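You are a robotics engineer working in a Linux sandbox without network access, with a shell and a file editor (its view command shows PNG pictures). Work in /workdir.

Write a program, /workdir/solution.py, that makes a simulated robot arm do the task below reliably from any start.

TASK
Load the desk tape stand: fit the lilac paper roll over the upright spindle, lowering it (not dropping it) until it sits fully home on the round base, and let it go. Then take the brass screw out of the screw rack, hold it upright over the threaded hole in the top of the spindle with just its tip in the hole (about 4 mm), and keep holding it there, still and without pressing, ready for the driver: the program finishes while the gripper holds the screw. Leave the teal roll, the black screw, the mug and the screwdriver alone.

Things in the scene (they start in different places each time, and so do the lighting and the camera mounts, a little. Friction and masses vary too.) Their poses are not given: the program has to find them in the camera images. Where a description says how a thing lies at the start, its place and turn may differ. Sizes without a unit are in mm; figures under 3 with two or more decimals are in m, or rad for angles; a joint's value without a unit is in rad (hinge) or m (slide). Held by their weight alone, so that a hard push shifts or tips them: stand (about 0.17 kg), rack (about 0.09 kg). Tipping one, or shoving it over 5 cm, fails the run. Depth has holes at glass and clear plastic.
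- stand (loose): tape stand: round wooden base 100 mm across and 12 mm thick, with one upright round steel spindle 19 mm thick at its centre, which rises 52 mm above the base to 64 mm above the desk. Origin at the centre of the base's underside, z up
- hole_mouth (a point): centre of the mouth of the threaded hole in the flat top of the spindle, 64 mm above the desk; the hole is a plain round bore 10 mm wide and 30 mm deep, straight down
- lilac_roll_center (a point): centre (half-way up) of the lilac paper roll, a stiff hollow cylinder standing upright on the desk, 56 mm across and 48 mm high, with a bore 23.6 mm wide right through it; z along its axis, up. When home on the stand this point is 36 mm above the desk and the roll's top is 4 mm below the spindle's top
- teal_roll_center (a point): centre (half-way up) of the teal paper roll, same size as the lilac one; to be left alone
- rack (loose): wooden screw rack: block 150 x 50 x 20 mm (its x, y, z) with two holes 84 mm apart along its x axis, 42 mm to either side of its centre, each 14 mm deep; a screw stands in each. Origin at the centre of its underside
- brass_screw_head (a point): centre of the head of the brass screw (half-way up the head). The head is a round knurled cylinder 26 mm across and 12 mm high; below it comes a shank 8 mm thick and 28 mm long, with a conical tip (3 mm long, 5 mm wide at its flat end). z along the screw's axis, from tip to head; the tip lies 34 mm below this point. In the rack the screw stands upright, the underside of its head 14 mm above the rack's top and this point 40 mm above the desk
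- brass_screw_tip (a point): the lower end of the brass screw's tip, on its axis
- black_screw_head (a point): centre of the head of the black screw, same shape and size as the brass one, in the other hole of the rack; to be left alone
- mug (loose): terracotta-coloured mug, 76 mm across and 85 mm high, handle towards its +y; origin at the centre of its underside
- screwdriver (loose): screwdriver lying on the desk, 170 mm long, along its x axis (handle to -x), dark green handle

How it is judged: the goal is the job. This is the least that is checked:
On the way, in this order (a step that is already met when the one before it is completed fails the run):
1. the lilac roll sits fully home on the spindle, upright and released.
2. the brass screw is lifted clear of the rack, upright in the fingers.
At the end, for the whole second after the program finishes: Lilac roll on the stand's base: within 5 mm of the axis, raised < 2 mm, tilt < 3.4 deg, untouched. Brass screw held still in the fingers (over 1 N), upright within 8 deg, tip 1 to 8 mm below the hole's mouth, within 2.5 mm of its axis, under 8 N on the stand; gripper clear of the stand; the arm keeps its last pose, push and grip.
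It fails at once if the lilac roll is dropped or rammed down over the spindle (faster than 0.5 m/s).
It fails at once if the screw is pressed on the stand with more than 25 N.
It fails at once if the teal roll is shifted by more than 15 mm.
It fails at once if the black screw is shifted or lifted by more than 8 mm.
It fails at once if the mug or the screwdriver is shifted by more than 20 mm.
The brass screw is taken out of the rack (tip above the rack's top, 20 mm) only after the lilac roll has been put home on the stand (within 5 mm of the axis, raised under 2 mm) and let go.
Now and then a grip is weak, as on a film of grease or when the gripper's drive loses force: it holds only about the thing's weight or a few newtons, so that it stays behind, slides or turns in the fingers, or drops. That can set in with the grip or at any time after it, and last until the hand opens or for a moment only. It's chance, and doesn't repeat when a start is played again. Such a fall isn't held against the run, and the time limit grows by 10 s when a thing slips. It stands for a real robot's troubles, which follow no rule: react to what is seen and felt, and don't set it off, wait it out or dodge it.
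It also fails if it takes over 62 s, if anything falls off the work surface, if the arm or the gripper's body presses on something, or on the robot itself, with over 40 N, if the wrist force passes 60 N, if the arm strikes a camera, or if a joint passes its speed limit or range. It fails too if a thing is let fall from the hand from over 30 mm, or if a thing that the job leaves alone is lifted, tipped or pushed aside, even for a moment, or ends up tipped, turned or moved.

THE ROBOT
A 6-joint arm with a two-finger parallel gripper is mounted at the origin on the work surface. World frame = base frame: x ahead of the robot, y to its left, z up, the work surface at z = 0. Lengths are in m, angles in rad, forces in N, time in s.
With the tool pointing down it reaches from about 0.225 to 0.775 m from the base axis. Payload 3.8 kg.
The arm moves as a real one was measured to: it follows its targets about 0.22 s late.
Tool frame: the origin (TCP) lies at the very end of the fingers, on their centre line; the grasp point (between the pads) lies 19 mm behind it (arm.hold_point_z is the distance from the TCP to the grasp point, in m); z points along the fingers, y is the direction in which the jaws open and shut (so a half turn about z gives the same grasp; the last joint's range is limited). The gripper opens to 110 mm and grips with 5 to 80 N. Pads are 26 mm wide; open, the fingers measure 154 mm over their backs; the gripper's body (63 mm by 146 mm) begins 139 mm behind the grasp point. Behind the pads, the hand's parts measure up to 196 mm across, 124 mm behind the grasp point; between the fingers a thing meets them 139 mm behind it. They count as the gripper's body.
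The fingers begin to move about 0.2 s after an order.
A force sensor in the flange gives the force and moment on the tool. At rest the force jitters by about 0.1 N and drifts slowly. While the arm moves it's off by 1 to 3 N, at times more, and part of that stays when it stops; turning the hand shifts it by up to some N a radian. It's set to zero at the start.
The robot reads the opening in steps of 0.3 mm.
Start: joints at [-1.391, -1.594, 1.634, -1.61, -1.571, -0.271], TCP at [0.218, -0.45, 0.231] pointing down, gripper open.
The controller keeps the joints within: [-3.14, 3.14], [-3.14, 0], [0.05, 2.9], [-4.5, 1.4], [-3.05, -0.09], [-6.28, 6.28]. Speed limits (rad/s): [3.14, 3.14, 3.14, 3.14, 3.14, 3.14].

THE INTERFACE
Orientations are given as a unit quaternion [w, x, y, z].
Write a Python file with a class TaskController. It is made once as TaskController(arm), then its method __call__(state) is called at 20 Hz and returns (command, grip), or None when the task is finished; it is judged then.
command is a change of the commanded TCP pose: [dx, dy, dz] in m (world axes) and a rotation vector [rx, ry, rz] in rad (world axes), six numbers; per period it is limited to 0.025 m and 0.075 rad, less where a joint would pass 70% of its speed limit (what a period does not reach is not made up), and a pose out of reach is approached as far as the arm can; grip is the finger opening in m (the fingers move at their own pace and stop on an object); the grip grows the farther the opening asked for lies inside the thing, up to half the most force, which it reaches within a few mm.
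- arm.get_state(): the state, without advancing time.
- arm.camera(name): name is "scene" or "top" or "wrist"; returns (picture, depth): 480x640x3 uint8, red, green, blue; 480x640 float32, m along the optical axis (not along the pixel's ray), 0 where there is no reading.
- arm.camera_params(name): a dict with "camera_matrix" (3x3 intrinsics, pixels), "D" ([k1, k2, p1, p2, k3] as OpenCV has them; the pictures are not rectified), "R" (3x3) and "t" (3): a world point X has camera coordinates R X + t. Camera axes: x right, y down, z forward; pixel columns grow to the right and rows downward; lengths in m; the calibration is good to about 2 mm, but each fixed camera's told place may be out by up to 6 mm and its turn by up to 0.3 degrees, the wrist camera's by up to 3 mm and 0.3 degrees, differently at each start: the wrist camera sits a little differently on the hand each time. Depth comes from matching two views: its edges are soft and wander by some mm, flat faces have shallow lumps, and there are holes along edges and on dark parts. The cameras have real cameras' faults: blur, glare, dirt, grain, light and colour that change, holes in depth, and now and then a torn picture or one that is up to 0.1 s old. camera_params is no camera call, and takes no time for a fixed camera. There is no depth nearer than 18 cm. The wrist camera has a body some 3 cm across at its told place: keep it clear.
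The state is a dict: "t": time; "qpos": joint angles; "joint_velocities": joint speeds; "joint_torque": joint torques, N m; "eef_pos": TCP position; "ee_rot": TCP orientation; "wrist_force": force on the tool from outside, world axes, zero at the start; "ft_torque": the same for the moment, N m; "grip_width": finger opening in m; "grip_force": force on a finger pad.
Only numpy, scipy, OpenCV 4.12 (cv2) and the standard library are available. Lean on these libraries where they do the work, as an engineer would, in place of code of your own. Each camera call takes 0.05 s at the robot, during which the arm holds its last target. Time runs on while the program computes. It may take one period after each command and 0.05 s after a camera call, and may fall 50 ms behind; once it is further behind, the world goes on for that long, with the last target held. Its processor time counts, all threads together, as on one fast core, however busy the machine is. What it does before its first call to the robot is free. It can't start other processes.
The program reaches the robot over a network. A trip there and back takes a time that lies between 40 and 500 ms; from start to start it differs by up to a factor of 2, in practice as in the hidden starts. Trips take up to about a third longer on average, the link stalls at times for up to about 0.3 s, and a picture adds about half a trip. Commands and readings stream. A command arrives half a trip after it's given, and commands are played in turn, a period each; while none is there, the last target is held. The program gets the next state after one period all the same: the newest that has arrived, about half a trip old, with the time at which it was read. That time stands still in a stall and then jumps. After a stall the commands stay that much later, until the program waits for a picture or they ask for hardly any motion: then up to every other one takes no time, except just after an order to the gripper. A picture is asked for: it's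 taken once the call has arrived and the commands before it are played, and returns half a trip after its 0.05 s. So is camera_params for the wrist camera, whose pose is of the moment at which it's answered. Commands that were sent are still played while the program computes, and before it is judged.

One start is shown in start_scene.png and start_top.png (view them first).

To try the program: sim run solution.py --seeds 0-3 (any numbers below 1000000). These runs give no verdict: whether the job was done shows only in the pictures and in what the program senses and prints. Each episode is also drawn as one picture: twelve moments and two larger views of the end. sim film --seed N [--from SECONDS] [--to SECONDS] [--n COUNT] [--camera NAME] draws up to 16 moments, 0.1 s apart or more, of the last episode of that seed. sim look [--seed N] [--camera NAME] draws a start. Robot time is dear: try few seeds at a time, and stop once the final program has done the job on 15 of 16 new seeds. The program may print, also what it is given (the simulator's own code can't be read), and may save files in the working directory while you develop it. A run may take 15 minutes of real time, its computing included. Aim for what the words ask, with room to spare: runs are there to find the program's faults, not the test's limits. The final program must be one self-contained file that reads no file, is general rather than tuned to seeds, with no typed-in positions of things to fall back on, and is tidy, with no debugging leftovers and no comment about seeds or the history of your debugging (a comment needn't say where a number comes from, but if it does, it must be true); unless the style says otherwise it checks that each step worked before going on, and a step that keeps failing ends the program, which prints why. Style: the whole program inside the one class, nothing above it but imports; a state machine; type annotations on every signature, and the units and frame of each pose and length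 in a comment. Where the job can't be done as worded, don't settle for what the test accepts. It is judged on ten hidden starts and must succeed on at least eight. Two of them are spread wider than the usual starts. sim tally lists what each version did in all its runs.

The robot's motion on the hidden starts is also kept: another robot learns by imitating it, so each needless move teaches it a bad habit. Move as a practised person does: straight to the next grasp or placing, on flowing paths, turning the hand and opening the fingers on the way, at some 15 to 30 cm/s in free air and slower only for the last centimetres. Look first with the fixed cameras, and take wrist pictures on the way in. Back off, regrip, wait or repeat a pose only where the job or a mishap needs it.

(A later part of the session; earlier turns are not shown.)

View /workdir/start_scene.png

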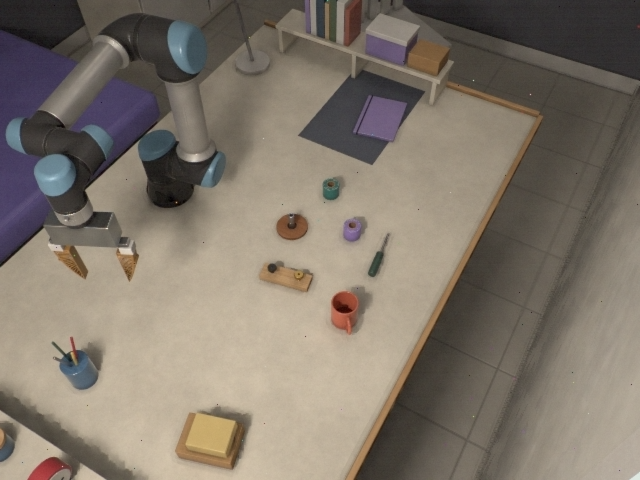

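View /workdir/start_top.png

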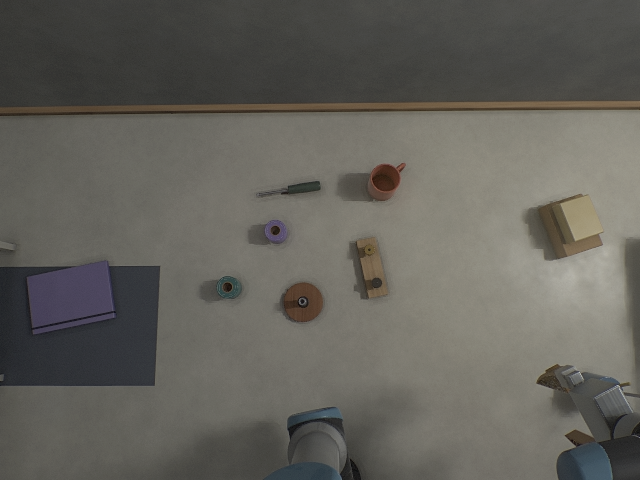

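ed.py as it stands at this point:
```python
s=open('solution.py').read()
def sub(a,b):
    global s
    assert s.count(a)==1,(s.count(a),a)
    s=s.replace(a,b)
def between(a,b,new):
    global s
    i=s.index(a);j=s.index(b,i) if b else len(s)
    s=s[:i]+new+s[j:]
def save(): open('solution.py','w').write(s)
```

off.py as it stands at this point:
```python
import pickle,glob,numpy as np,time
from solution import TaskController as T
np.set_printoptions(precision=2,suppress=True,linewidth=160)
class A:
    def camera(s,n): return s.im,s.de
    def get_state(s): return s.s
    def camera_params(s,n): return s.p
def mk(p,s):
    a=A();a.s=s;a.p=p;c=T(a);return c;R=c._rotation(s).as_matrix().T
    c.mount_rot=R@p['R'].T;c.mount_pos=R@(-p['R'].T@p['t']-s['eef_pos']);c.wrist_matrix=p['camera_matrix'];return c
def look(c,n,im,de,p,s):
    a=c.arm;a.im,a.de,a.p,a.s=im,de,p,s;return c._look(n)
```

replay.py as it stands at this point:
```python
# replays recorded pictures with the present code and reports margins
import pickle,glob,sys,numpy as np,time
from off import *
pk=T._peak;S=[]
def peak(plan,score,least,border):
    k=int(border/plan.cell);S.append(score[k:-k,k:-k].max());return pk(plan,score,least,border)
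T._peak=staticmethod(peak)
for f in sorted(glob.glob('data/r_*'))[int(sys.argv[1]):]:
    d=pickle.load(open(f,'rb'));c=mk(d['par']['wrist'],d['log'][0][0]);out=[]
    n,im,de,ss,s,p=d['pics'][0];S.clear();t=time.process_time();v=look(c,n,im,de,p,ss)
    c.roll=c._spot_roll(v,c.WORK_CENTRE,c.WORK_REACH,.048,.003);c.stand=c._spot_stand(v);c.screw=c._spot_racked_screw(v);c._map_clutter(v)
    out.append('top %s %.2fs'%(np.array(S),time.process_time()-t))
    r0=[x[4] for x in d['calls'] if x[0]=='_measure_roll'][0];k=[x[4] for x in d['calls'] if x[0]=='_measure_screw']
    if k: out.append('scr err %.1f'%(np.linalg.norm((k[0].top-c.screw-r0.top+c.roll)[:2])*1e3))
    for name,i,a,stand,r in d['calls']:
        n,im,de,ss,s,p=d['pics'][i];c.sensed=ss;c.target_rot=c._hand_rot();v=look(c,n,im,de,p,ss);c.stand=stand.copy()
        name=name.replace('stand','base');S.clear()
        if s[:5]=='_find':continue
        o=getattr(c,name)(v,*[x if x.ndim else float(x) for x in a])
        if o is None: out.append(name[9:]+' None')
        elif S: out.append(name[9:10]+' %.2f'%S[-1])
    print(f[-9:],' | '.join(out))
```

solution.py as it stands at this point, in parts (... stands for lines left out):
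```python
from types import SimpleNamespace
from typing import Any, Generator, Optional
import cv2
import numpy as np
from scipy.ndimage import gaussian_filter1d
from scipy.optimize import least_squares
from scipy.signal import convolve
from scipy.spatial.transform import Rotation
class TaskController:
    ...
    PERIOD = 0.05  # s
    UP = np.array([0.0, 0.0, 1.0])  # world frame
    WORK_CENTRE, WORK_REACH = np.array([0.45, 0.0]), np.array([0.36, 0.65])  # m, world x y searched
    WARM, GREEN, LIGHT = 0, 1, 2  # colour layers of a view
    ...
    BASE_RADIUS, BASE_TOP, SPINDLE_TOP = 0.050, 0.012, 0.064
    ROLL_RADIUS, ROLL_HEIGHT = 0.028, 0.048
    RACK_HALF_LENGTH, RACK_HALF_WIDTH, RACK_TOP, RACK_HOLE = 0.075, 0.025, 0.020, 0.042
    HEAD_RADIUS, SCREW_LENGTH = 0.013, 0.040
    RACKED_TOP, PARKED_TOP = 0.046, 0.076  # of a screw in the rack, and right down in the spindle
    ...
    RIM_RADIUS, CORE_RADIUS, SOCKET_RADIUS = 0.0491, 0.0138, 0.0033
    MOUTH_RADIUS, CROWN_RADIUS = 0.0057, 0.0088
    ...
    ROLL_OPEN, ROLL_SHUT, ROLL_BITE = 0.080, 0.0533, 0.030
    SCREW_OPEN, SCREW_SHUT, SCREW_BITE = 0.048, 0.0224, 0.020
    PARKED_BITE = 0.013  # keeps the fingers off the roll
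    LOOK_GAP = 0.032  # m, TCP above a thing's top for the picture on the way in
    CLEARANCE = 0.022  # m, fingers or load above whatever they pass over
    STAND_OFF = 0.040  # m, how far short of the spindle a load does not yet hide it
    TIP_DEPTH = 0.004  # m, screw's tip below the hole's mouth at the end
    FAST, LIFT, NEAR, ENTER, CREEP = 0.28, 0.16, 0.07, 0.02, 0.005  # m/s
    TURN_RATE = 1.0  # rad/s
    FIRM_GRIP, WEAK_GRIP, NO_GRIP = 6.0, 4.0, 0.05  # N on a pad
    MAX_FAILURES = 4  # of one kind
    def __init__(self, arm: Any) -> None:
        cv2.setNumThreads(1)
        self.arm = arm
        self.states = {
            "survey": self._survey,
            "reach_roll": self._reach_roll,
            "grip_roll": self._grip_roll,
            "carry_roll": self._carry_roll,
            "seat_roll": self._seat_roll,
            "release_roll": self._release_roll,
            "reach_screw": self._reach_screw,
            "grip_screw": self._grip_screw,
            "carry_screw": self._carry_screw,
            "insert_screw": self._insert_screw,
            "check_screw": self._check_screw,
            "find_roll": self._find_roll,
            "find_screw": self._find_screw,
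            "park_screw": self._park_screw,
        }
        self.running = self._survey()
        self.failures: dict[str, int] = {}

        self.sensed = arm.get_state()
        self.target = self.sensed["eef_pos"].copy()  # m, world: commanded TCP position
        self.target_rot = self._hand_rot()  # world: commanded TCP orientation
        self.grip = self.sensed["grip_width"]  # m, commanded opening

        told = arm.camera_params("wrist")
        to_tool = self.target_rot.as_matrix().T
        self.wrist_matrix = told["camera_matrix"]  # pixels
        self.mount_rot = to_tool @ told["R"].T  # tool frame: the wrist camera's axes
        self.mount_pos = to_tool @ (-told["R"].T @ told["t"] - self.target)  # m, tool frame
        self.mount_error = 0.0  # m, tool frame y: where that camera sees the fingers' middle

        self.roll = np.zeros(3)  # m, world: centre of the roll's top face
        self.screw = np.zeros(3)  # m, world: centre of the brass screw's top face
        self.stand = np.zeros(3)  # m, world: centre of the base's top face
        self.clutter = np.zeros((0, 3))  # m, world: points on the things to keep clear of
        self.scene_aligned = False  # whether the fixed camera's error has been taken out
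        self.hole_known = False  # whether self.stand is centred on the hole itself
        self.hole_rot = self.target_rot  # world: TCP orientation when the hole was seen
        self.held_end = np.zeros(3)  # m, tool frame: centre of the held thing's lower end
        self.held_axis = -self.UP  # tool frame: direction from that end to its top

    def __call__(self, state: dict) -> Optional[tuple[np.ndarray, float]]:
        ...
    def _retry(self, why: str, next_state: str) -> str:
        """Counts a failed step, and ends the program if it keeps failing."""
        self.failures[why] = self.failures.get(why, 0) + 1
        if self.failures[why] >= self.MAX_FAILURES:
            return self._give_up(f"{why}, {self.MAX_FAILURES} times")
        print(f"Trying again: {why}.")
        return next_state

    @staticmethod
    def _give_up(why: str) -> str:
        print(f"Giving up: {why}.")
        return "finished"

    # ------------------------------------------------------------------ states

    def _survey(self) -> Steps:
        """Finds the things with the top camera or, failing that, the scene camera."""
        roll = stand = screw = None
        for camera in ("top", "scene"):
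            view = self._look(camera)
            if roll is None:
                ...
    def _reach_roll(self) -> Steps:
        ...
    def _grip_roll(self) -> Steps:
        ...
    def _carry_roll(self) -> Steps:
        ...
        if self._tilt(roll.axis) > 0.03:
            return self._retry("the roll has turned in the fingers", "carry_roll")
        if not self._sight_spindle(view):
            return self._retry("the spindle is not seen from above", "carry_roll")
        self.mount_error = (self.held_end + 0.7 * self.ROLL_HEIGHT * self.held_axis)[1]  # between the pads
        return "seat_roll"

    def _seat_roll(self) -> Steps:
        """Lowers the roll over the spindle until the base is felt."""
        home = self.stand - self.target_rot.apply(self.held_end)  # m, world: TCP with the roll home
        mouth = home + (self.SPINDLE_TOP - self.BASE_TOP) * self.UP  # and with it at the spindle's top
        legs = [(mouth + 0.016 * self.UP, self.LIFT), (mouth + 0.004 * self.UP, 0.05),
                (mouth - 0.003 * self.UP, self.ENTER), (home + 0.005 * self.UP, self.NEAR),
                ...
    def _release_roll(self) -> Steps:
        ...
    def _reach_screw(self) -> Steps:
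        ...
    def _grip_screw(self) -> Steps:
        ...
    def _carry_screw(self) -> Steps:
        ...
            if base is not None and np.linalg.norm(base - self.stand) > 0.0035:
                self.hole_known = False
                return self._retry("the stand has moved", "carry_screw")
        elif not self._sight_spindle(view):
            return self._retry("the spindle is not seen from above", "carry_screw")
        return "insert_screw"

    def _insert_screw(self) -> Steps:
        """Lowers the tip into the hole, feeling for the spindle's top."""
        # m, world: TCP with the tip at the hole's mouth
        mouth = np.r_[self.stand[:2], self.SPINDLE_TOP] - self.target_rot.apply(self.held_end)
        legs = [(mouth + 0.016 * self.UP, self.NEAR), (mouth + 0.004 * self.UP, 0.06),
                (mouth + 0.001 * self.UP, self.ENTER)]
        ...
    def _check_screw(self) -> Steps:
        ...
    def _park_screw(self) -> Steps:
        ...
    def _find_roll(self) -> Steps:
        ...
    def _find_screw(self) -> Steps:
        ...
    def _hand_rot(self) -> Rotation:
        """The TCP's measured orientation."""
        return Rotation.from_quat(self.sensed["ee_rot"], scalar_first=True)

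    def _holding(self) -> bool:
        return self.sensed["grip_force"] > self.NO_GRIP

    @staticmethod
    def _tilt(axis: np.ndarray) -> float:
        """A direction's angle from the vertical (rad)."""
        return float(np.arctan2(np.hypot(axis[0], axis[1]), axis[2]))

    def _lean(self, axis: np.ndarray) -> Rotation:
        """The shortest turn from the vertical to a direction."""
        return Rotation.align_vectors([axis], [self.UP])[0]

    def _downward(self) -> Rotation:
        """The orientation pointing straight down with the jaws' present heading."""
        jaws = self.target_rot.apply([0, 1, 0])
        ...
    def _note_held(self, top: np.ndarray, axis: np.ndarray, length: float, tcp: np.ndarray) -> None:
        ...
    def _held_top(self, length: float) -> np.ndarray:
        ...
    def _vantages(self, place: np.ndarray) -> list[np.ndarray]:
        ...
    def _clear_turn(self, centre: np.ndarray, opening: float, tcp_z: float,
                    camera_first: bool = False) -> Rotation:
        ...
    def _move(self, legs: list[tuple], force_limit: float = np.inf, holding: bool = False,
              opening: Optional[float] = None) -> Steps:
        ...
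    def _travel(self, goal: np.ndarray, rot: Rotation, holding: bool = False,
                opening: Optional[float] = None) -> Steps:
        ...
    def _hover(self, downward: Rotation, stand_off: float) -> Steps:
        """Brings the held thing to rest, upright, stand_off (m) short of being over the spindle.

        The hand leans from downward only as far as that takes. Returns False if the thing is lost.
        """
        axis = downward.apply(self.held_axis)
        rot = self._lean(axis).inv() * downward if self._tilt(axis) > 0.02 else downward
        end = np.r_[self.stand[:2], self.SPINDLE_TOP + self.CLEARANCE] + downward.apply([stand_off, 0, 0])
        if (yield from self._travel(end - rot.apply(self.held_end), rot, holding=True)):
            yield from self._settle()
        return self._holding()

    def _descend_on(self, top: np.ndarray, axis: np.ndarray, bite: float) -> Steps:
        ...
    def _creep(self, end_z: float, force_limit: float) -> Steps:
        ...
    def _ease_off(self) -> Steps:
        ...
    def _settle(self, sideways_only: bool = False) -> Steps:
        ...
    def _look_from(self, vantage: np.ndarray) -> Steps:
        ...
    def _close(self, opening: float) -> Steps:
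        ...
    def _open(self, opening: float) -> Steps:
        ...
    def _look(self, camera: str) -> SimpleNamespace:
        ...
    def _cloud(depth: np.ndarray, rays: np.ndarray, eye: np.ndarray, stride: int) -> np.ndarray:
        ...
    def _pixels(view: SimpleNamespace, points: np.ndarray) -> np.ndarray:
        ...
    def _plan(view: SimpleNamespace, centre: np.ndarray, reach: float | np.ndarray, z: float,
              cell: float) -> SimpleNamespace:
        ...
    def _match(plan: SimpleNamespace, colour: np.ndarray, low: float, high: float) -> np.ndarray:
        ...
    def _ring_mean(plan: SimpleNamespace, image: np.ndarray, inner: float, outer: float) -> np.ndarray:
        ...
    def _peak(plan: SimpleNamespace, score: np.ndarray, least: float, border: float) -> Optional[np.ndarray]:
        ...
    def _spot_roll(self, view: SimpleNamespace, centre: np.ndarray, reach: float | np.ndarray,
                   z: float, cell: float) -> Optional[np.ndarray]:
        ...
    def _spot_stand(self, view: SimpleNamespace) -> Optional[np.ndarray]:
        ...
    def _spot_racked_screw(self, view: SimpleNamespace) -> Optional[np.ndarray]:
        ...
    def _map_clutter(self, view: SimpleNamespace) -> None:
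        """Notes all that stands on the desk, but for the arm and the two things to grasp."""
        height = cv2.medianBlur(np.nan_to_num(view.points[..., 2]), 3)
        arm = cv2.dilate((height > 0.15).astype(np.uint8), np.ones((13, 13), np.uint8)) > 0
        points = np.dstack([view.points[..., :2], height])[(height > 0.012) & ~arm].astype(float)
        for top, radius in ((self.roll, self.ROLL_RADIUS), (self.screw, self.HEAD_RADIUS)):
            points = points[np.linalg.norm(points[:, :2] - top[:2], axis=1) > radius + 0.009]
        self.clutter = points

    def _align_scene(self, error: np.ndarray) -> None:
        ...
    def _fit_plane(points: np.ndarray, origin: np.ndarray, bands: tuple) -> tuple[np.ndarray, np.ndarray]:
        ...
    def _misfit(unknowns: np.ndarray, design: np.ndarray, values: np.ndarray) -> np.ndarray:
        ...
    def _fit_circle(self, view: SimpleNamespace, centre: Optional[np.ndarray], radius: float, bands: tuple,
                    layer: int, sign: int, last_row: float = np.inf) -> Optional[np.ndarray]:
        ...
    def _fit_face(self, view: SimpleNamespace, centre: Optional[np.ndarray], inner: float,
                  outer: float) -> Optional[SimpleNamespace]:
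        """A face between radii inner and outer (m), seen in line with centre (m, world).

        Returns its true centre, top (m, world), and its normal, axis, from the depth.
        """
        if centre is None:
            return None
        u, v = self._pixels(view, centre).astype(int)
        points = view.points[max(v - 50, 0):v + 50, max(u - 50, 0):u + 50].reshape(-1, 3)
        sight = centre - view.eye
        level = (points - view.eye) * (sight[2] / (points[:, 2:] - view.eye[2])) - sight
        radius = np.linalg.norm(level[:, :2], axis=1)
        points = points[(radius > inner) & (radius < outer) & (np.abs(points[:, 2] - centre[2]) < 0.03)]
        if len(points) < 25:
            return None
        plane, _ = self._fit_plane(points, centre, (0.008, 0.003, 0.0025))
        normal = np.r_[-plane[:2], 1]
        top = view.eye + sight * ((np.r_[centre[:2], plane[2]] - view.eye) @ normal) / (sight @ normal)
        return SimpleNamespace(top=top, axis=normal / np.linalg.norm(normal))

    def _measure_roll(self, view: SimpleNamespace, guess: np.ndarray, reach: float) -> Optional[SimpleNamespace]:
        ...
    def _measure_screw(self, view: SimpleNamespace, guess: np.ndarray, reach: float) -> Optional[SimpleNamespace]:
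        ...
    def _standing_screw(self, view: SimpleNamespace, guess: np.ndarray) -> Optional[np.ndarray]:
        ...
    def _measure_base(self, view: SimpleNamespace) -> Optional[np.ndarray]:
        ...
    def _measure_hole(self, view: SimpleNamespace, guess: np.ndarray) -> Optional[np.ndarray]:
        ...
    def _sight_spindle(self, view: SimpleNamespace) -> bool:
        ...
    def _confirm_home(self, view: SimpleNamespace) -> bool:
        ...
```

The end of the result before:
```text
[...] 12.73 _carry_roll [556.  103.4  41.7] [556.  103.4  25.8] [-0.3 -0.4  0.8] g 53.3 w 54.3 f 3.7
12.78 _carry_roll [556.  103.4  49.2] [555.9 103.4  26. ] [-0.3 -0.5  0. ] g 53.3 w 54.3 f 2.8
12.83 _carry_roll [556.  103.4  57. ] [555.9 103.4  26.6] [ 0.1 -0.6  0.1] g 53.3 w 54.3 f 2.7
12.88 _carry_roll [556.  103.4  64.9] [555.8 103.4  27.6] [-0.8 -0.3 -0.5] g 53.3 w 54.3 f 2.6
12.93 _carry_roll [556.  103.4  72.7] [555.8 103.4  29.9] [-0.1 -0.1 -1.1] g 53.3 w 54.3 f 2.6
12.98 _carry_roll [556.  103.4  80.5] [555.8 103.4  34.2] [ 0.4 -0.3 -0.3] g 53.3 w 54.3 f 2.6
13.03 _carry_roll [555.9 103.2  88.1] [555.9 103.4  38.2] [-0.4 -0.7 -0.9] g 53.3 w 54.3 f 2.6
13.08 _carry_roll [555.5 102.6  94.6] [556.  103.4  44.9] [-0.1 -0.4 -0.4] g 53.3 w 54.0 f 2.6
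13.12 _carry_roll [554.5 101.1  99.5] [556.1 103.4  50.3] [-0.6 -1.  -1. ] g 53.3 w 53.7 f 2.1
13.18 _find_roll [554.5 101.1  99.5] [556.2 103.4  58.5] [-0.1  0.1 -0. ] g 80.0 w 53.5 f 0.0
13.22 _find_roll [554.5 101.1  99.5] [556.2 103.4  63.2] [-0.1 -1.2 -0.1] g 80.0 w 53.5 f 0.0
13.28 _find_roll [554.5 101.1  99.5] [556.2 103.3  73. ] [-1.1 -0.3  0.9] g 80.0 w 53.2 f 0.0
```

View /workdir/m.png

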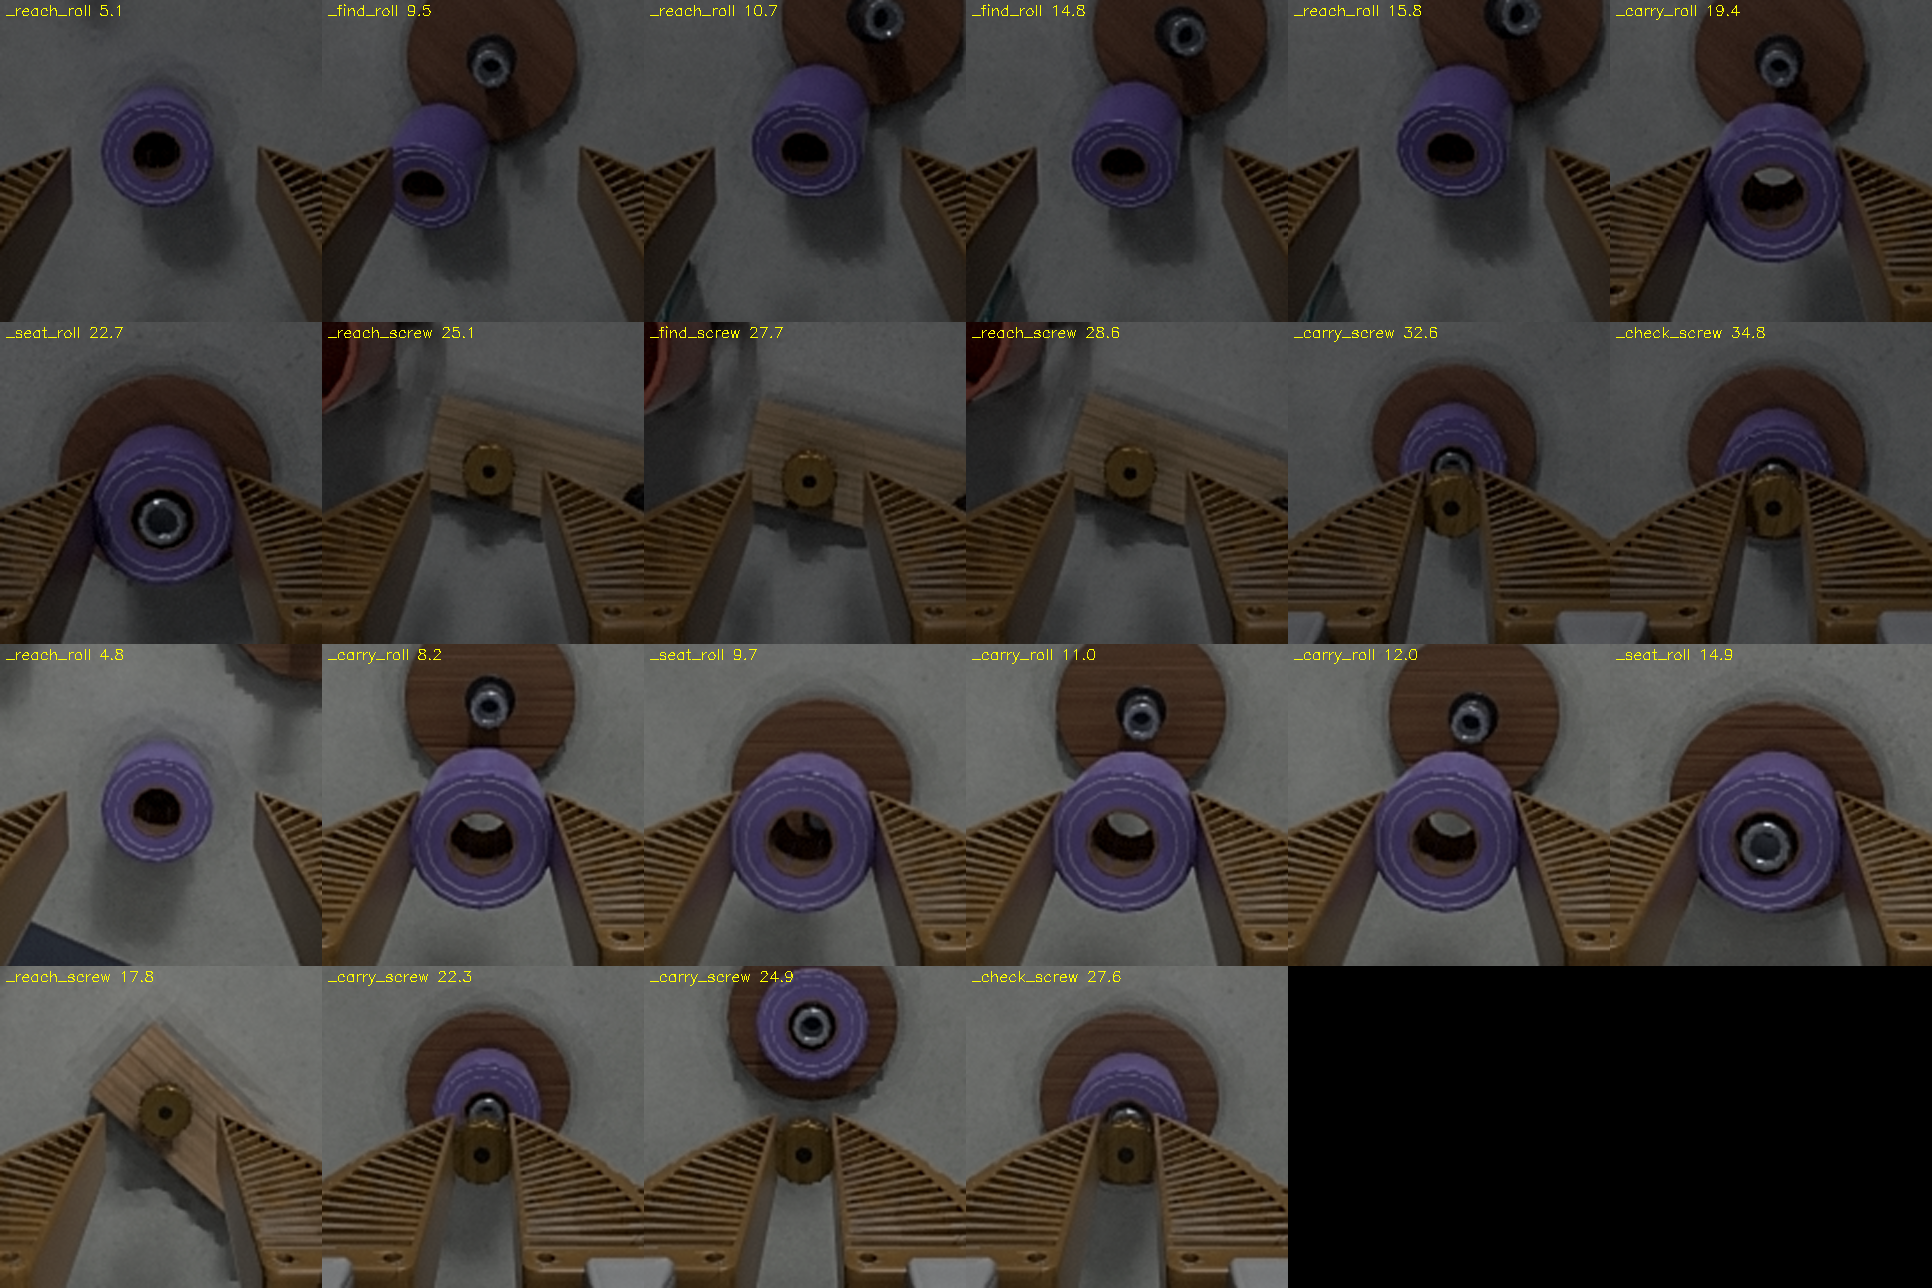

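```bash
cd /workdir; python3 - <<'E'
from ed import *
sub('''        return self.sensed["grip_force"] > self.NO_GRIP
''','''        """Whether something presses on the pads or keeps them apart."""
        return self.sensed["grip_force"] > self.NO_GRIP or self.sensed["grip_width"] > self.grip + 0.001
''')
sub('''        if (yield from self._travel(end - rot.apply(self.held_end), rot, holding=True)):
            yield from self._settle()
        return self._holding()
''','''        arrived = False
        while not arrived:
            arrived = yield from self._travel(end - rot.apply(self.held_end), rot, holding=True)
            yield from self._settle()
            if not self._holding():
                return False
        return True
''')
save()
E
cat solution.py devtail.py > dev.py; sim run dev.py --seeds 30-33
cat > plot.py <<'E'
import pickle,glob,numpy as np,cv2
from scipy.spatial.transform import Rotation as R
rows=[]
for f in sorted(glob.glob('data/r_*'))[-4:]:
    d=pickle.load(open(f,'rb'));L=d['log'];t=np.array([s['t'] for s,*_ in L]);t,i=np.unique(t,return_index=True)
    P=np.array([L[k][0]['eef_pos'] for k in i]);v=np.linalg.norm(np.gradient(P,t,axis=0),axis=1);w=np.array([L[k][0]['grip_width'] for k in i])
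    x=R.from_quat([L[k][0]['ee_rot'] for k in i],scalar_first=True).apply([1,0,0]);yaw=np.unwrap(np.arctan2(x[:,1],x[:,0]))
    im=np.full((300,1800,3),255,np.uint8)
    for y,c in((v*900,(0,0,255)),(P[:,2]*1200,(255,0,0)),(w*1200,(0,160,0)),(200+(yaw-yaw[0])*60,(150,150,150))): cv2.polylines(im,[np.c_[t*60,295-y].astype(np.int32)],False,c,2)
    cv2.polylines(im,[np.c_[1620-P[:,1]*380,330-P[:,0]*380].astype(np.int32)],False,(0,0,0),2)
    for k in range(25):cv2.line(im,(k*60,290),(k*60,300),(0,0,0))
    rows.append(im)
    for st,z in(('_seat_roll',.082),('_insert_screw',.084)):
        S=[(s['eef_pos'],tg) for s,n,tg,g in L if n==st and s['eef_pos'][2]<z+.001]
        if S: print(st,'lateral lag at mouth %.2f mm'%(np.linalg.norm((S[0][0]-S[0][1])[:2])*1e3))
cv2.imwrite('m.png',np.vstack(rows))
E
python3 plot.py
```

View /workdir/m.png

```text
seed 30: ran (21.97 s, 0.37 s of it while the program computed)
  peaks (forces smoothed over 0.04 s; joint_speed as a share of its limit): {'wrist_N': 9.3, 'joint_speed': 0.36}
  printed:
    Done: the roll is home and the screw is held with its tip in the hole.
    roll-hole [ 0.5  0.4 -4. ]
    base-hole [array([-0.5,  0.1]), array([-0.2, -0.2])] screw [-0.   0.1 36.6] tilts [array([-0.3, -0. ]), array([ 0.4, -0.1]), array([ 1.6, -0.2])]
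    mount -0.91 screw-in-hand y -0.65
    end [605.5 121.5  81.1] F [1.3 0.8 0.1] grip 20.1
    data/r_1799219548.3.pk
seed 31: ran (22.26 s, 0.77 s of it while the program computed)
  peaks (forces smoothed over 0.04 s; joint_speed as a share of its limit): {'wrist_N': 7.9, 'joint_speed': 0.24}
  printed:
    Done: the roll is home and the screw is held with its tip in the hole.
    roll-hole [-0.   0.4 -4. ]
    base-hole [array([-0.4,  0.8]), array([0.1, 0.5])] screw [ 0.1 -0.  36.6] tilts [array([-0.1, -1.3]), array([1.7, 1.2]), array([1.4, 0.5])]
    mount -1.86 screw-in-hand y -1.92
    end [626.2 -79.5  80.9] F [-0.4  0.2  0. ] grip 20.1
    data/r_1799219552.7.pk
seed 32: ran (21.75 s, 0.3 s of it while the program computed)
  peaks (forces smoothed over 0.04 s; joint_speed as a share of its limit): {'wrist_N': 14.33, 'joint_speed': 0.28}
  printed:
    Done: the roll is home and the screw is held with its tip in the hole.
    roll-hole [-0.6  1.1 -4.2]
    base-hole [array([-1.2,  1. ]), array([-0.4,  0.2])] screw [-0.   0.1 36.4] tilts [array([1.4, 0.1]), array([ 1.4, -1. ]), array([ 0.3, -0.5])]
    mount 0.07 screw-in-hand y -0.03
    end [427.6 139.6  80.8] F [-2.1  1.5  0.3] grip 20.1
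    data/r_1799219544.6.pk
seed 33: ran (22.81 s, 0.64 s of it while the program computed)
  peaks (forces smoothed over 0.04 s; joint_speed as a share of its limit): {'wrist_N': 9.31, 'joint_speed': 0.31}
  printed:
    Done: the roll is home and the screw is held with its tip in the hole.
    roll-hole [-0.3  0.5 -4.2]
    base-hole [array([-0.9,  0.8]), array([-0.3,  0.4])] screw [-0.2 -0.2 36.5] tilts [array([0.3, 0.8]), array([0.5, 1.8]), array([-1. , -0.3])]
    mount -0.41 screw-in-hand y -0.47
    end [607.8  26.6  81.2] F [ 1.7  0.2 -0.1] grip 20.1
    data/r_1799219558.1.pk
seed 30 drawn, picture: /workdir/pics/film_30_30.png
seed 31 drawn, picture: /workdir/pics/film_30_31.png
seed 32 drawn, picture: /workdir/pics/film_30_32.png
seed 33 drawn, picture: /workdir/pics/film_30_33.png
4 run
_seat_roll lateral lag at mouth 0.10 mm
_insert_screw lateral lag at mouth 0.05 mm
_seat_roll lateral lag at mouth 0.18 mm
_insert_screw lateral lag at mouth 0.03 mm
_seat_roll lateral lag at mouth 0.23 mm
_insert_screw lateral lag at mouth 0.04 mm
_seat_roll lateral lag at mouth 0.13 mm
_insert_screw lateral lag at mouth 0.07 mm
```

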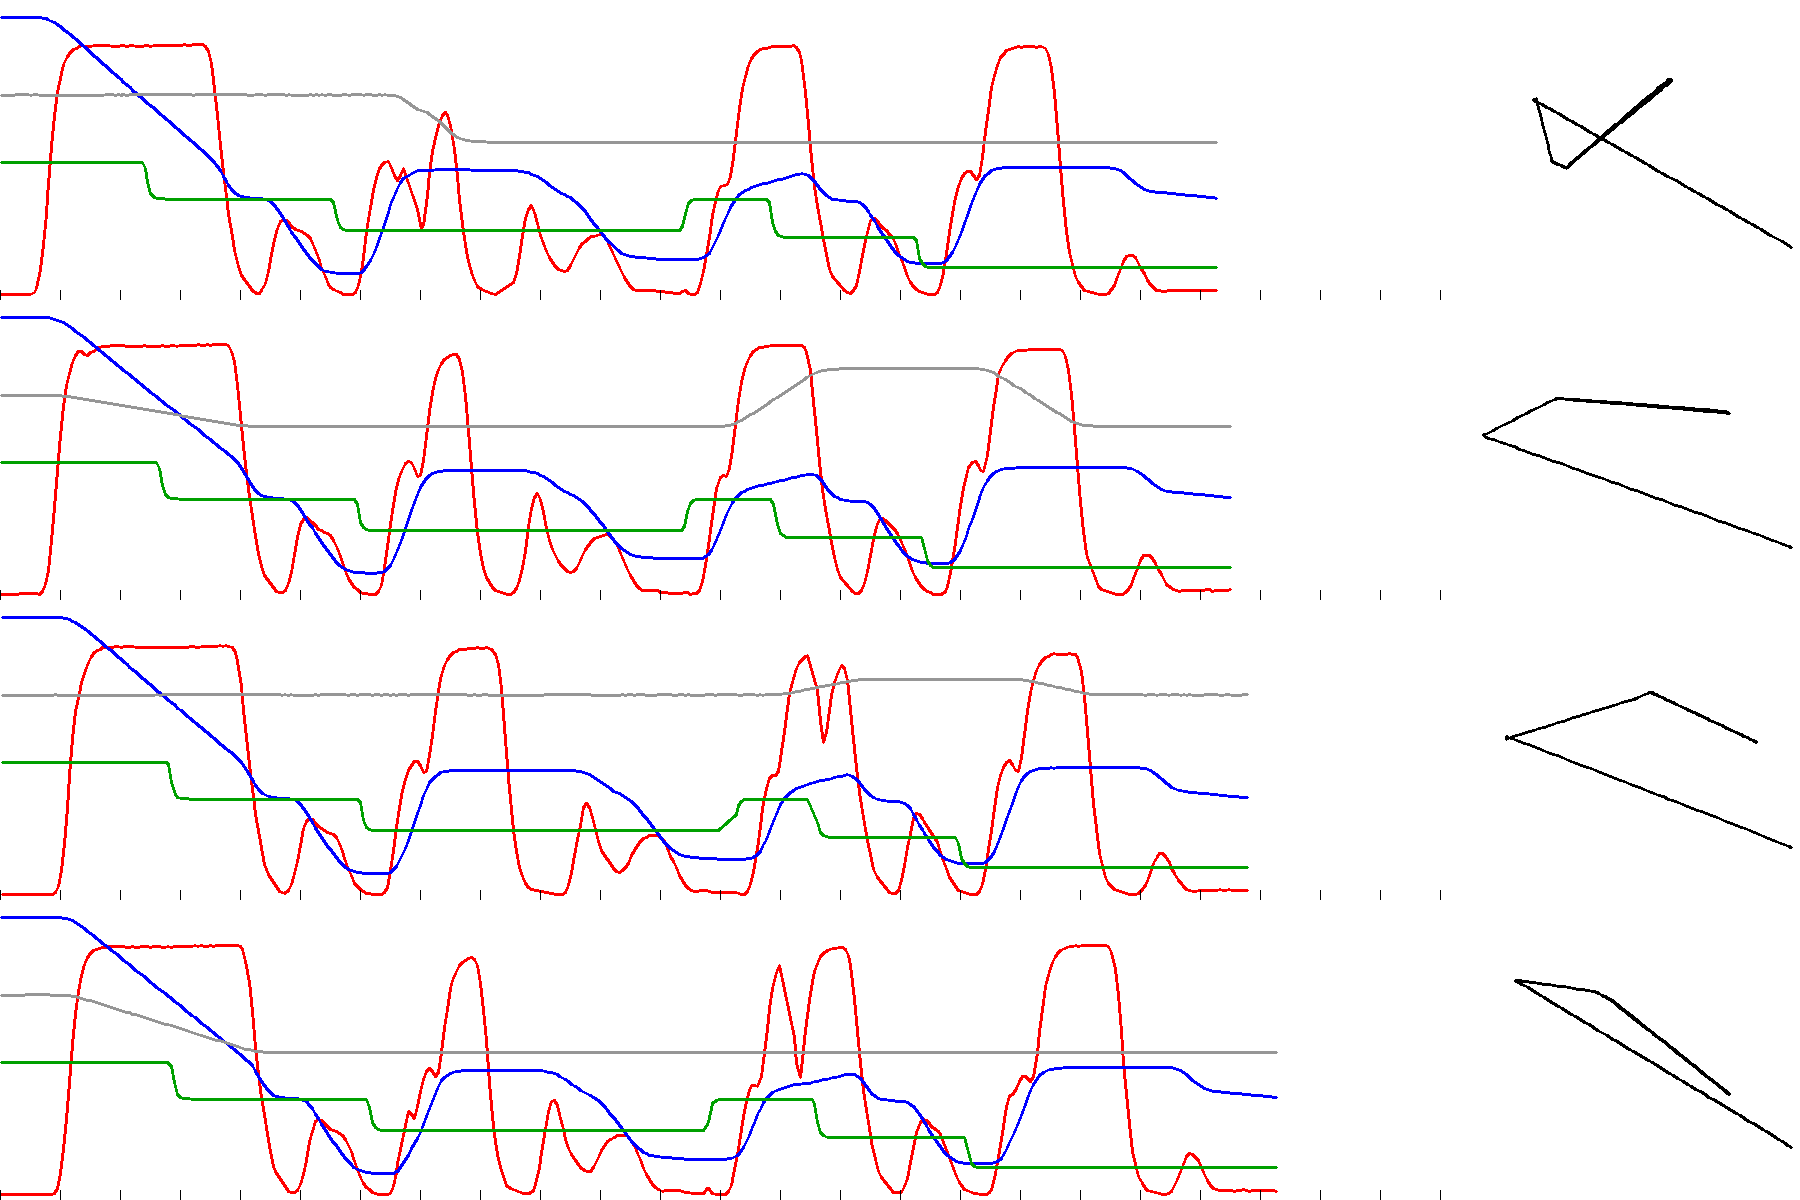

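```bash
cd /workdir; cat > off6.py <<'E'
import pickle,glob,sys,numpy as np,cv2
from off import *
out=[]
for f in sorted(glob.glob('data/r_*'))[3:]:
    d=pickle.load(open(f,'rb'));c=mk(d['par']['wrist'],d['log'][0][0])
    n,im,de,ss,s,p=d['pics'][0];v=look(c,n,im,de,p,ss)
    c.roll=c._spot_roll(v,c.WORK_CENTRE,c.WORK_REACH,.048,.003);c.stand=c._spot_stand(v);c.screw=c._spot_racked_screw(v);c._map_clutter(v)
    o=[]
    for cen,op,z,cf in((c.roll,.08,.018,False),(c.stand,.08,.03,True),(c.screw,.048,.026,False)):
        r=c._clear_turn(cen,op,z,cf);o.append(int(round(np.degrees((r*c.target_rot.inv()).as_rotvec()[2]))));c.target_rot=r;c.target=cen
    out.append((f[-9:-3],*o))
print(out)
E
python3 off6.py; python3 - <<'E'
from ed import *
sub('''        arm = cv2.dilate(''','''        wooden = view.layers[..., self.WARM] > 0.1 * view.layers[..., self.LIGHT]
        height[wooden & (height > self.RACK_TOP) & (height < 0.036)] = self.RACK_TOP  # lumps on the rack
        arm = cv2.dilate(''')
save()
E
python3 off6.py
```

```text
[('8287.7', 0, 0, -15), ('8288.6', -30, 0, 0), ('8291.1', 0, 0, 10), ('8295.4', 0, 0, 40), ('8334.4', 0, 0, 0), ('8337.2', 0, 0, 0), ('8338.0', -50, 0, 0), ('8339.9', 30, 0, 0), ('8456.6', 0, 0, 40), ('8457.5', -35, 0, 5), ('8460.0', 0, 0, 35), ('8484.7', -50, 0, 0), ('8573.1', 0, 0, 25), ('8586.3', 0, 0, 20), ('8587.5', 0, 0, 30), ('8589.3', -40, 5, -80), ('9119.0', 0, 0, 25), ('9198.4', 0, 0, 10), ('9309.4', 0, 0, -10), ('9398.1', 0, 0, 0), ('9544.6', 0, -45, 0), ('9548.3', -30, 0, 55), ('9552.7', 0, 0, 15), ('9558.1', -55, 0, 0)]
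[('8287.7', 0, 0, 0), ('8288.6', -30, 0, 0), ('8291.1', 0, 0, 0), ('8295.4', 0, 0, 0), ('8334.4', 0, 0, 0), ('8337.2', 0, 0, 0), ('8338.0', -50, 0, 0), ('8339.9', 30, 0, 0), ('8456.6', 0, 0, 0), ('8457.5', -35, 0, 0), ('8460.0', 0, 0, 0), ('8484.7', -50, 0, 0), ('8573.1', 0, 0, 0), ('8586.3', 0, 0, 0), ('8587.5', 0, 0, 0), ('8589.3', -40, 5, 0), ('9119.0', 0, 0, 0), ('9198.4', 0, 0, 0), ('9309.4', 0, 0, 0), ('9398.1', 0, 0, 0), ('9544.6', 0, -45, 0), ('9548.3', -30, 0, 0), ('9552.7', 0, 0, 0), ('9558.1', -55, 0, 0)]
```

```bash
cd /workdir; cat > off7.py <<'E'
import pickle,glob,sys,numpy as np,cv2
from off import *
out=[]
for f in sorted(glob.glob('data/r_*'))[3:]:
    d=pickle.load(open(f,'rb'));c=mk(d['par']['wrist'],d['log'][0][0])
    n,im,de,ss,s,p=d['pics'][0];v=look(c,n,im,de,p,ss)
    c.roll=c._spot_roll(v,c.WORK_CENTRE,c.WORK_REACH,.048,.003);c.stand=c._spot_stand(v);c.screw=c._spot_racked_screw(v);c._map_clutter(v)
    r=c._clear_turn(c.roll,.08,.018)
    if (r*c.target_rot.inv()).magnitude()<.05: continue
    pl=c._plan(v,c.roll,.15,.048,.001);im=cv2.cvtColor(np.clip(pl.light*180,0,255).astype(np.uint8),cv2.COLOR_GRAY2BGR)
    px=lambda q:((q[...,:2]-pl.corner)*1e3)[...,::-1].astype(np.int32)
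    for q in c.clutter[c.clutter[:,2]>.016]: cv2.circle(im,tuple(px(q).tolist()),1,(0,0,255),-1)
    for rr,col in((c.target_rot,(255,128,0)),(r,(0,255,0))):
        for sg in(1,-1): cv2.polylines(im,[px(c.roll+rr.apply(np.array([[-.013,.04,0],[.013,.04,0],[.013,.062,0],[-.013,.062,0]])*sg))],True,col,1)
    out.append(im)
while len(out)%4:out.append(out[0]*0)
cv2.imwrite('m.png',np.vstack([np.hstack(out[i:i+4]) for i in range(0,len(out),4)]))
E
python3 off7.py
```

View /workdir/m.png

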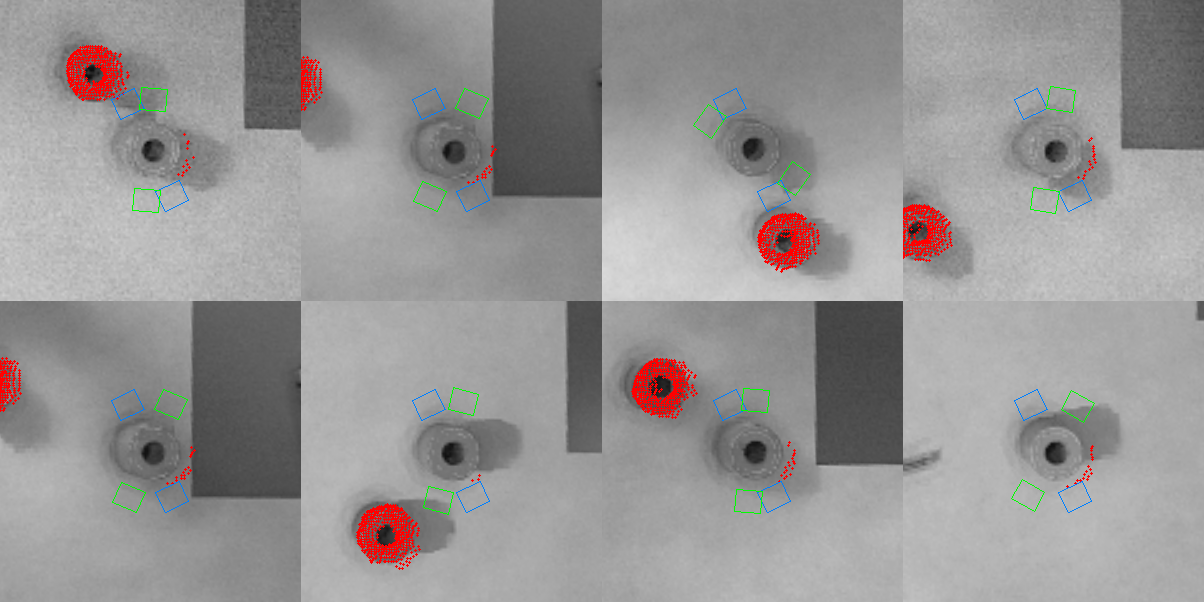

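```bash
cd /workdir; python3 - <<'E'
from ed import *
sub('''            points = points[np.linalg.norm(points[:, :2] - top[:2], axis=1) > radius + 0.009]
''','''            # A thing's soft depth edge trails along the lines of sight that graze its top.
            level = self._along_sight(view, points, top[2])
            distance = np.linalg.norm([points[:, :2] - top[:2], level[:, :2] - top[:2]], axis=2).min(axis=0)
            points = points[distance > radius + 0.010]
''')
sub('''        sight = centre - view.eye
        level = (points - view.eye) * (sight[2] / (points[:, 2:] - view.eye[2])) - sight
        radius = np.linalg.norm(level[:, :2], axis=1)
''','''        radius = np.linalg.norm(self._along_sight(view, points, centre[2]) - centre, axis=1)
''')
sub('''        normal = np.r_[-plane[:2], 1]
''','''        normal, sight = np.r_[-plane[:2], 1], centre - view.eye
''')
sub('''    @staticmethod
    def _plan(''','''    @staticmethod
    def _along_sight(view: SimpleNamespace, points: np.ndarray, z: float) -> np.ndarray:
        """Where the lines of sight to points (m, world) cross world height z."""
        return view.eye + (points - view.eye) * (z - view.eye[2]) / (points[:, 2:] - view.eye[2])

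    @staticmethod
    def _plan(''')
save()
E
python3 off6.py; python3 replay.py 20 | cut -d'|' -f2-; awk 'length>120' solution.py | wc -l; wc -l solution.py; cp solution.py final_a.py; sim run solution.py --seeds 100-107
```

```text
[('8287.7', 0, 0, 0), ('8288.6', -30, 0, 0), ('8291.1', 0, 0, 0), ('8295.4', 0, 0, 0), ('8334.4', 0, 0, 0), ('8337.2', 0, 0, 0), ('8338.0', 0, 0, 0), ('8339.9', 30, 0, 0), ('8456.6', 0, 0, 0), ('8457.5', 0, 0, 0), ('8460.0', 0, 0, 0), ('8484.7', 0, 0, 0), ('8573.1', 0, 0, 0), ('8586.3', 0, 0, 0), ('8587.5', 0, 0, 0), ('8589.3', 0, 0, 0), ('9119.0', 0, 0, 0), ('9198.4', 0, 0, 0), ('9309.4', 0, 0, 0), ('9398.1', 0, 0, 0), ('9544.6', 0, -45, 0), ('9548.3', 0, 0, 0), ('9552.7', 0, 0, 0), ('9558.1', 0, 0, 0)]
 scr err 2.8 | r 0.91 | r 0.88 | roll None | r 0.84 | r 0.89 | r 0.80 | s 0.62 | s 0.67 | s 0.66 | s 0.56
 scr err 4.0 | r 0.90 | r 0.88 | r 0.90 | s 0.49 | s 0.47 | s 0.54 | s 0.48 | s 0.49
 scr err 4.1 | r 0.91 | r 0.87 | r 0.88 | s 0.70 | s 0.66 | s 0.56 | s 0.64 | s 0.63 | s 0.64
 scr err 6.8 | r 0.90 | r 0.87 | r 0.87 | s 0.67 | s 0.51 | s 0.51
 scr err 9.3 | r 0.92 | r 0.89 | r 0.90 | s 0.55 | s 0.50 | s 0.51
 scr err 2.8 | r 0.86 | r 0.86 | r 0.85 | s 0.73 | s 0.59 | s 0.58
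 scr err 2.9 | r 0.92 | r 0.85 | r 0.84 | s 0.66 | s 0.57 | s 0.57
0
824 solution.py
seed 100: ran (20.82 s, 0.35 s of it while the program computed)
  peaks (forces smoothed over 0.04 s; joint_speed as a share of its limit): {'wrist_N': 6.88, 'joint_speed': 0.32}
  printed:
    Done: the roll is home and the screw is held with its tip in the hole.
seed 101: ran (22.16 s, 0.33 s of it while the program computed)
  peaks (forces smoothed over 0.04 s; joint_speed as a share of its limit): {'wrist_N': 8.96, 'joint_speed': 0.27}
  printed:
    Done: the roll is home and the screw is held with its tip in the hole.
seed 102: ran (20.32 s, 0.47 s of it while the program computed)
  peaks (forces smoothed over 0.04 s; joint_speed as a share of its limit): {'wrist_N': 10.07, 'joint_speed': 0.23}
  printed:
    Done: the roll is home and the screw is held with its tip in the hole.
seed 103: ran (22.14 s, 0.39 s of it while the program computed)
  peaks (forces smoothed over 0.04 s; joint_speed as a share of its limit): {'wrist_N': 11.93, 'joint_speed': 0.3}
  printed:
    Done: the roll is home and the screw is held with its tip in the hole.
seed 104: ran (20.43 s, 0.28 s of it while the program computed)
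  peaks (forces smoothed over 0.04 s; joint_speed as a share of its limit): {'wrist_N': 6.94, 'joint_speed': 0.2}
  printed:
    Done: the roll is home and the screw is held with its tip in the hole.
seed 105: ran (20.7 s, 0.31 s of it while the program computed)
  peaks (forces smoothed over 0.04 s; joint_speed as a share of its limit): {'wrist_N': 12.54, 'joint_speed': 0.27}
  printed:
    Done: the roll is home and the screw is held with its tip in the hole.
seed 106: ran (20.98 s, 0.43 s of it while the program computed)
  peaks (forces smoothed over 0.04 s; joint_speed as a share of its limit): {'wrist_N': 9.36, 'joint_speed': 0.22}
  printed:
    Done: the roll is home and the screw is held with its tip in the hole.
seed 107: ran (21.82 s, 0.43 s of it while the program computed)
  peaks (forces smoothed over 0.04 s; joint_speed as a share of its limit): {'wrist_N': 9.42, 'joint_speed': 0.23}
  printed:
    Done: the roll is home and the screw is held with its tip in the hole.
seed 100 drawn, picture: /workdir/pics/film_38_100.png
seed 101 drawn, picture: /workdir/pics/film_38_101.png
seed 102 drawn, picture: /workdir/pics/film_38_102.png
seed 103 drawn, picture: /workdir/pics/film_38_103.png
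seed 104 drawn, picture: /workdir/pics/film_38_104.png
seed 105 drawn, picture: /workdir/pics/film_38_105.png
seed 106 drawn, picture: /workdir/pics/film_38_106.png
seed 107 drawn, picture: /workdir/pics/film_38_107.png
8 run
```

```bash
cd /workdir; cat > ends.py <<'E'
import sys,glob,cv2,numpy as np
T=[]
for s in sys.argv[1:]:
    im=cv2.imread(sorted(glob.glob(f'pics/film_*_{s}.png'))[-1])
    a=cv2.resize(im[0:225,0:300][45:175,95:235],(323,300),interpolation=cv2.INTER_CUBIC);b=cv2.resize(im[450:675,900:1200][45:175,95:235],(323,300),interpolation=cv2.INTER_CUBIC)
    w=cv2.resize(im[675:1025,100:500],(343,300),interpolation=cv2.INTER_AREA);cv2.putText(a,s,(5,20),0,.7,(0,255,255),2)
    T.append(np.hstack([a,b,w]))
cv2.imwrite('m.png',np.vstack([np.hstack(T[i:i+2]) for i in range(0,len(T),2)]))
E
python3 ends.py 100 101 102 103 104 105 106 107
```

View /workdir/m.png

```bash
cd /workdir; sim film --seed 103 --from 7 --to 22 --n 16 --camera wrist
```

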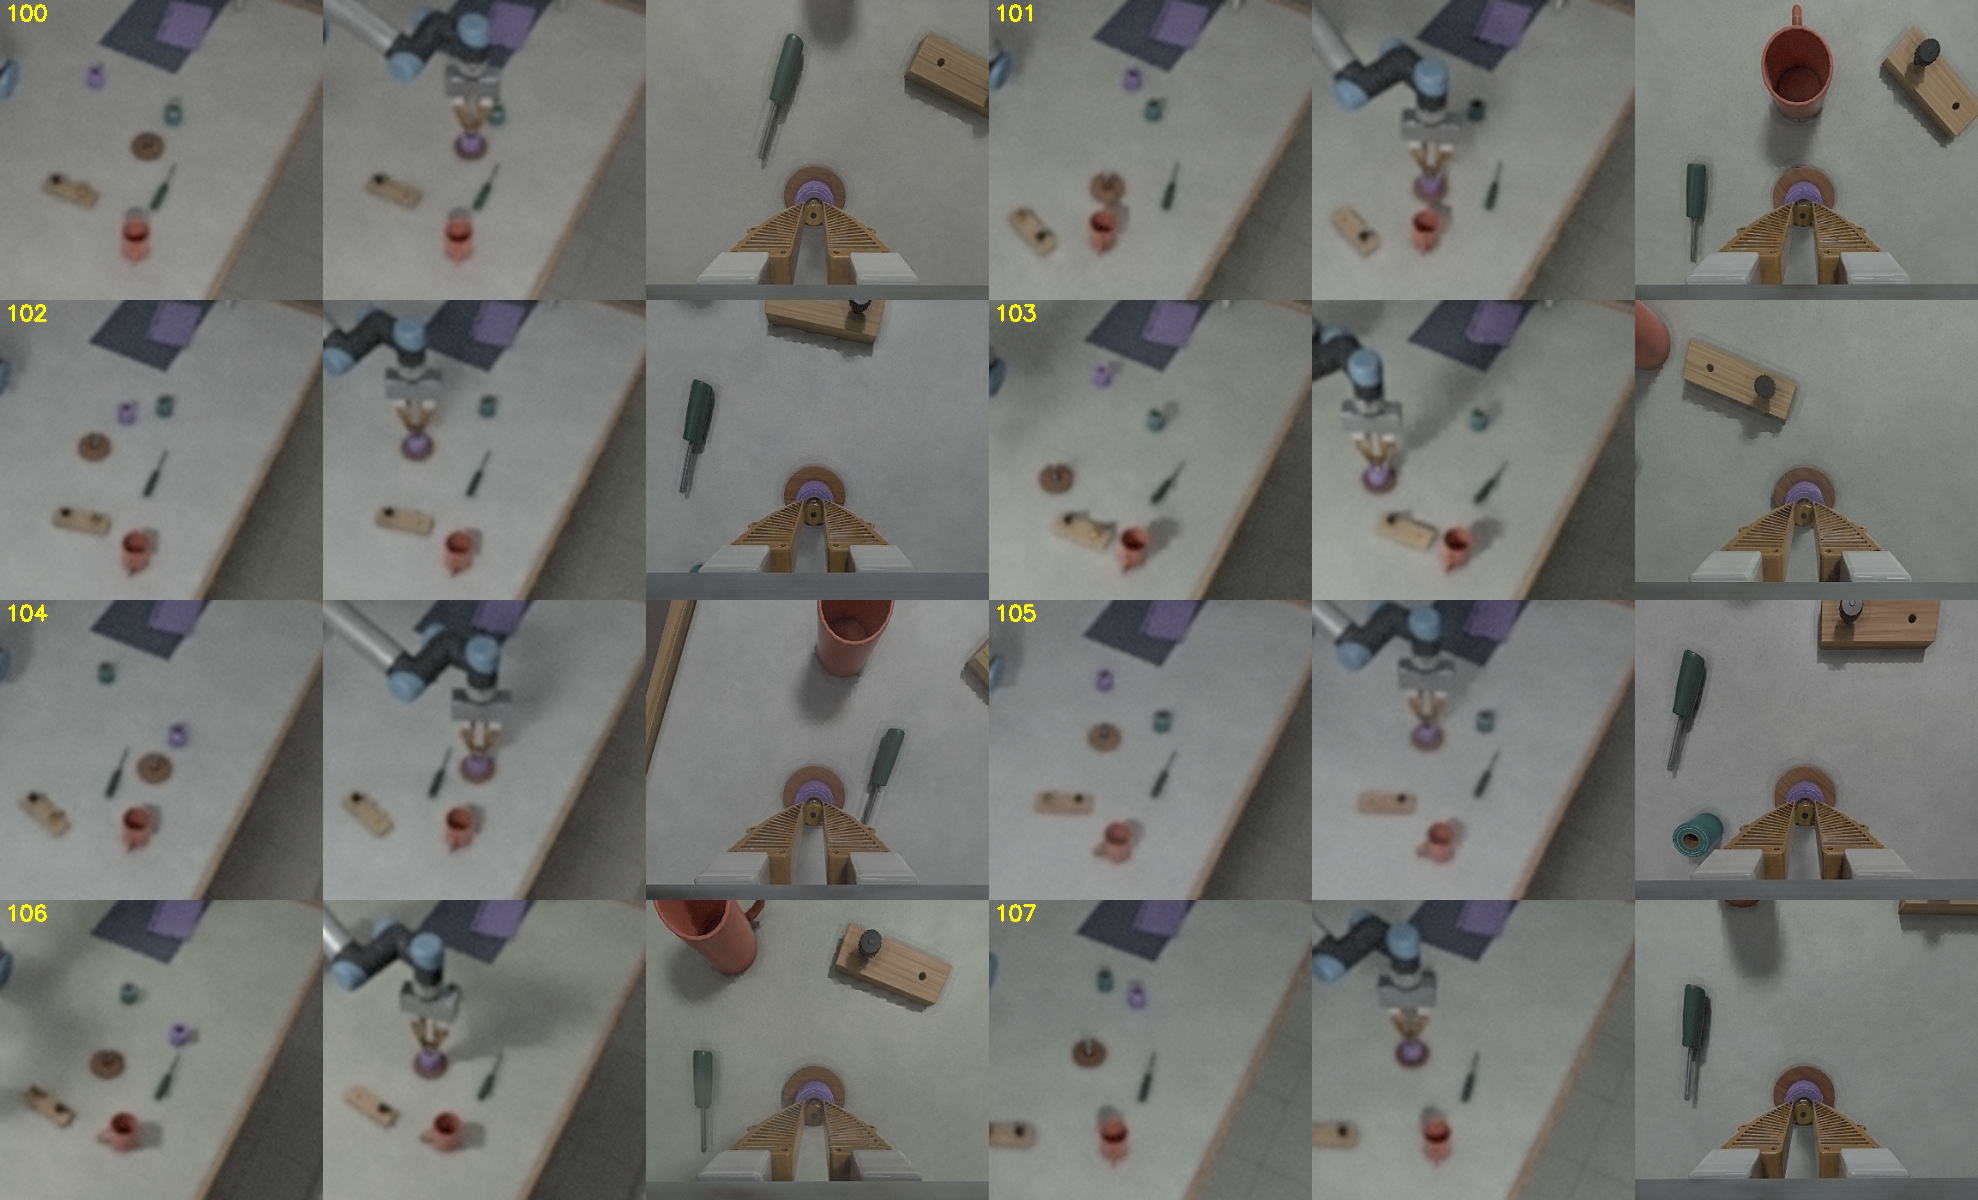

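```text
picture: /workdir/pics/part_0_103.png
```

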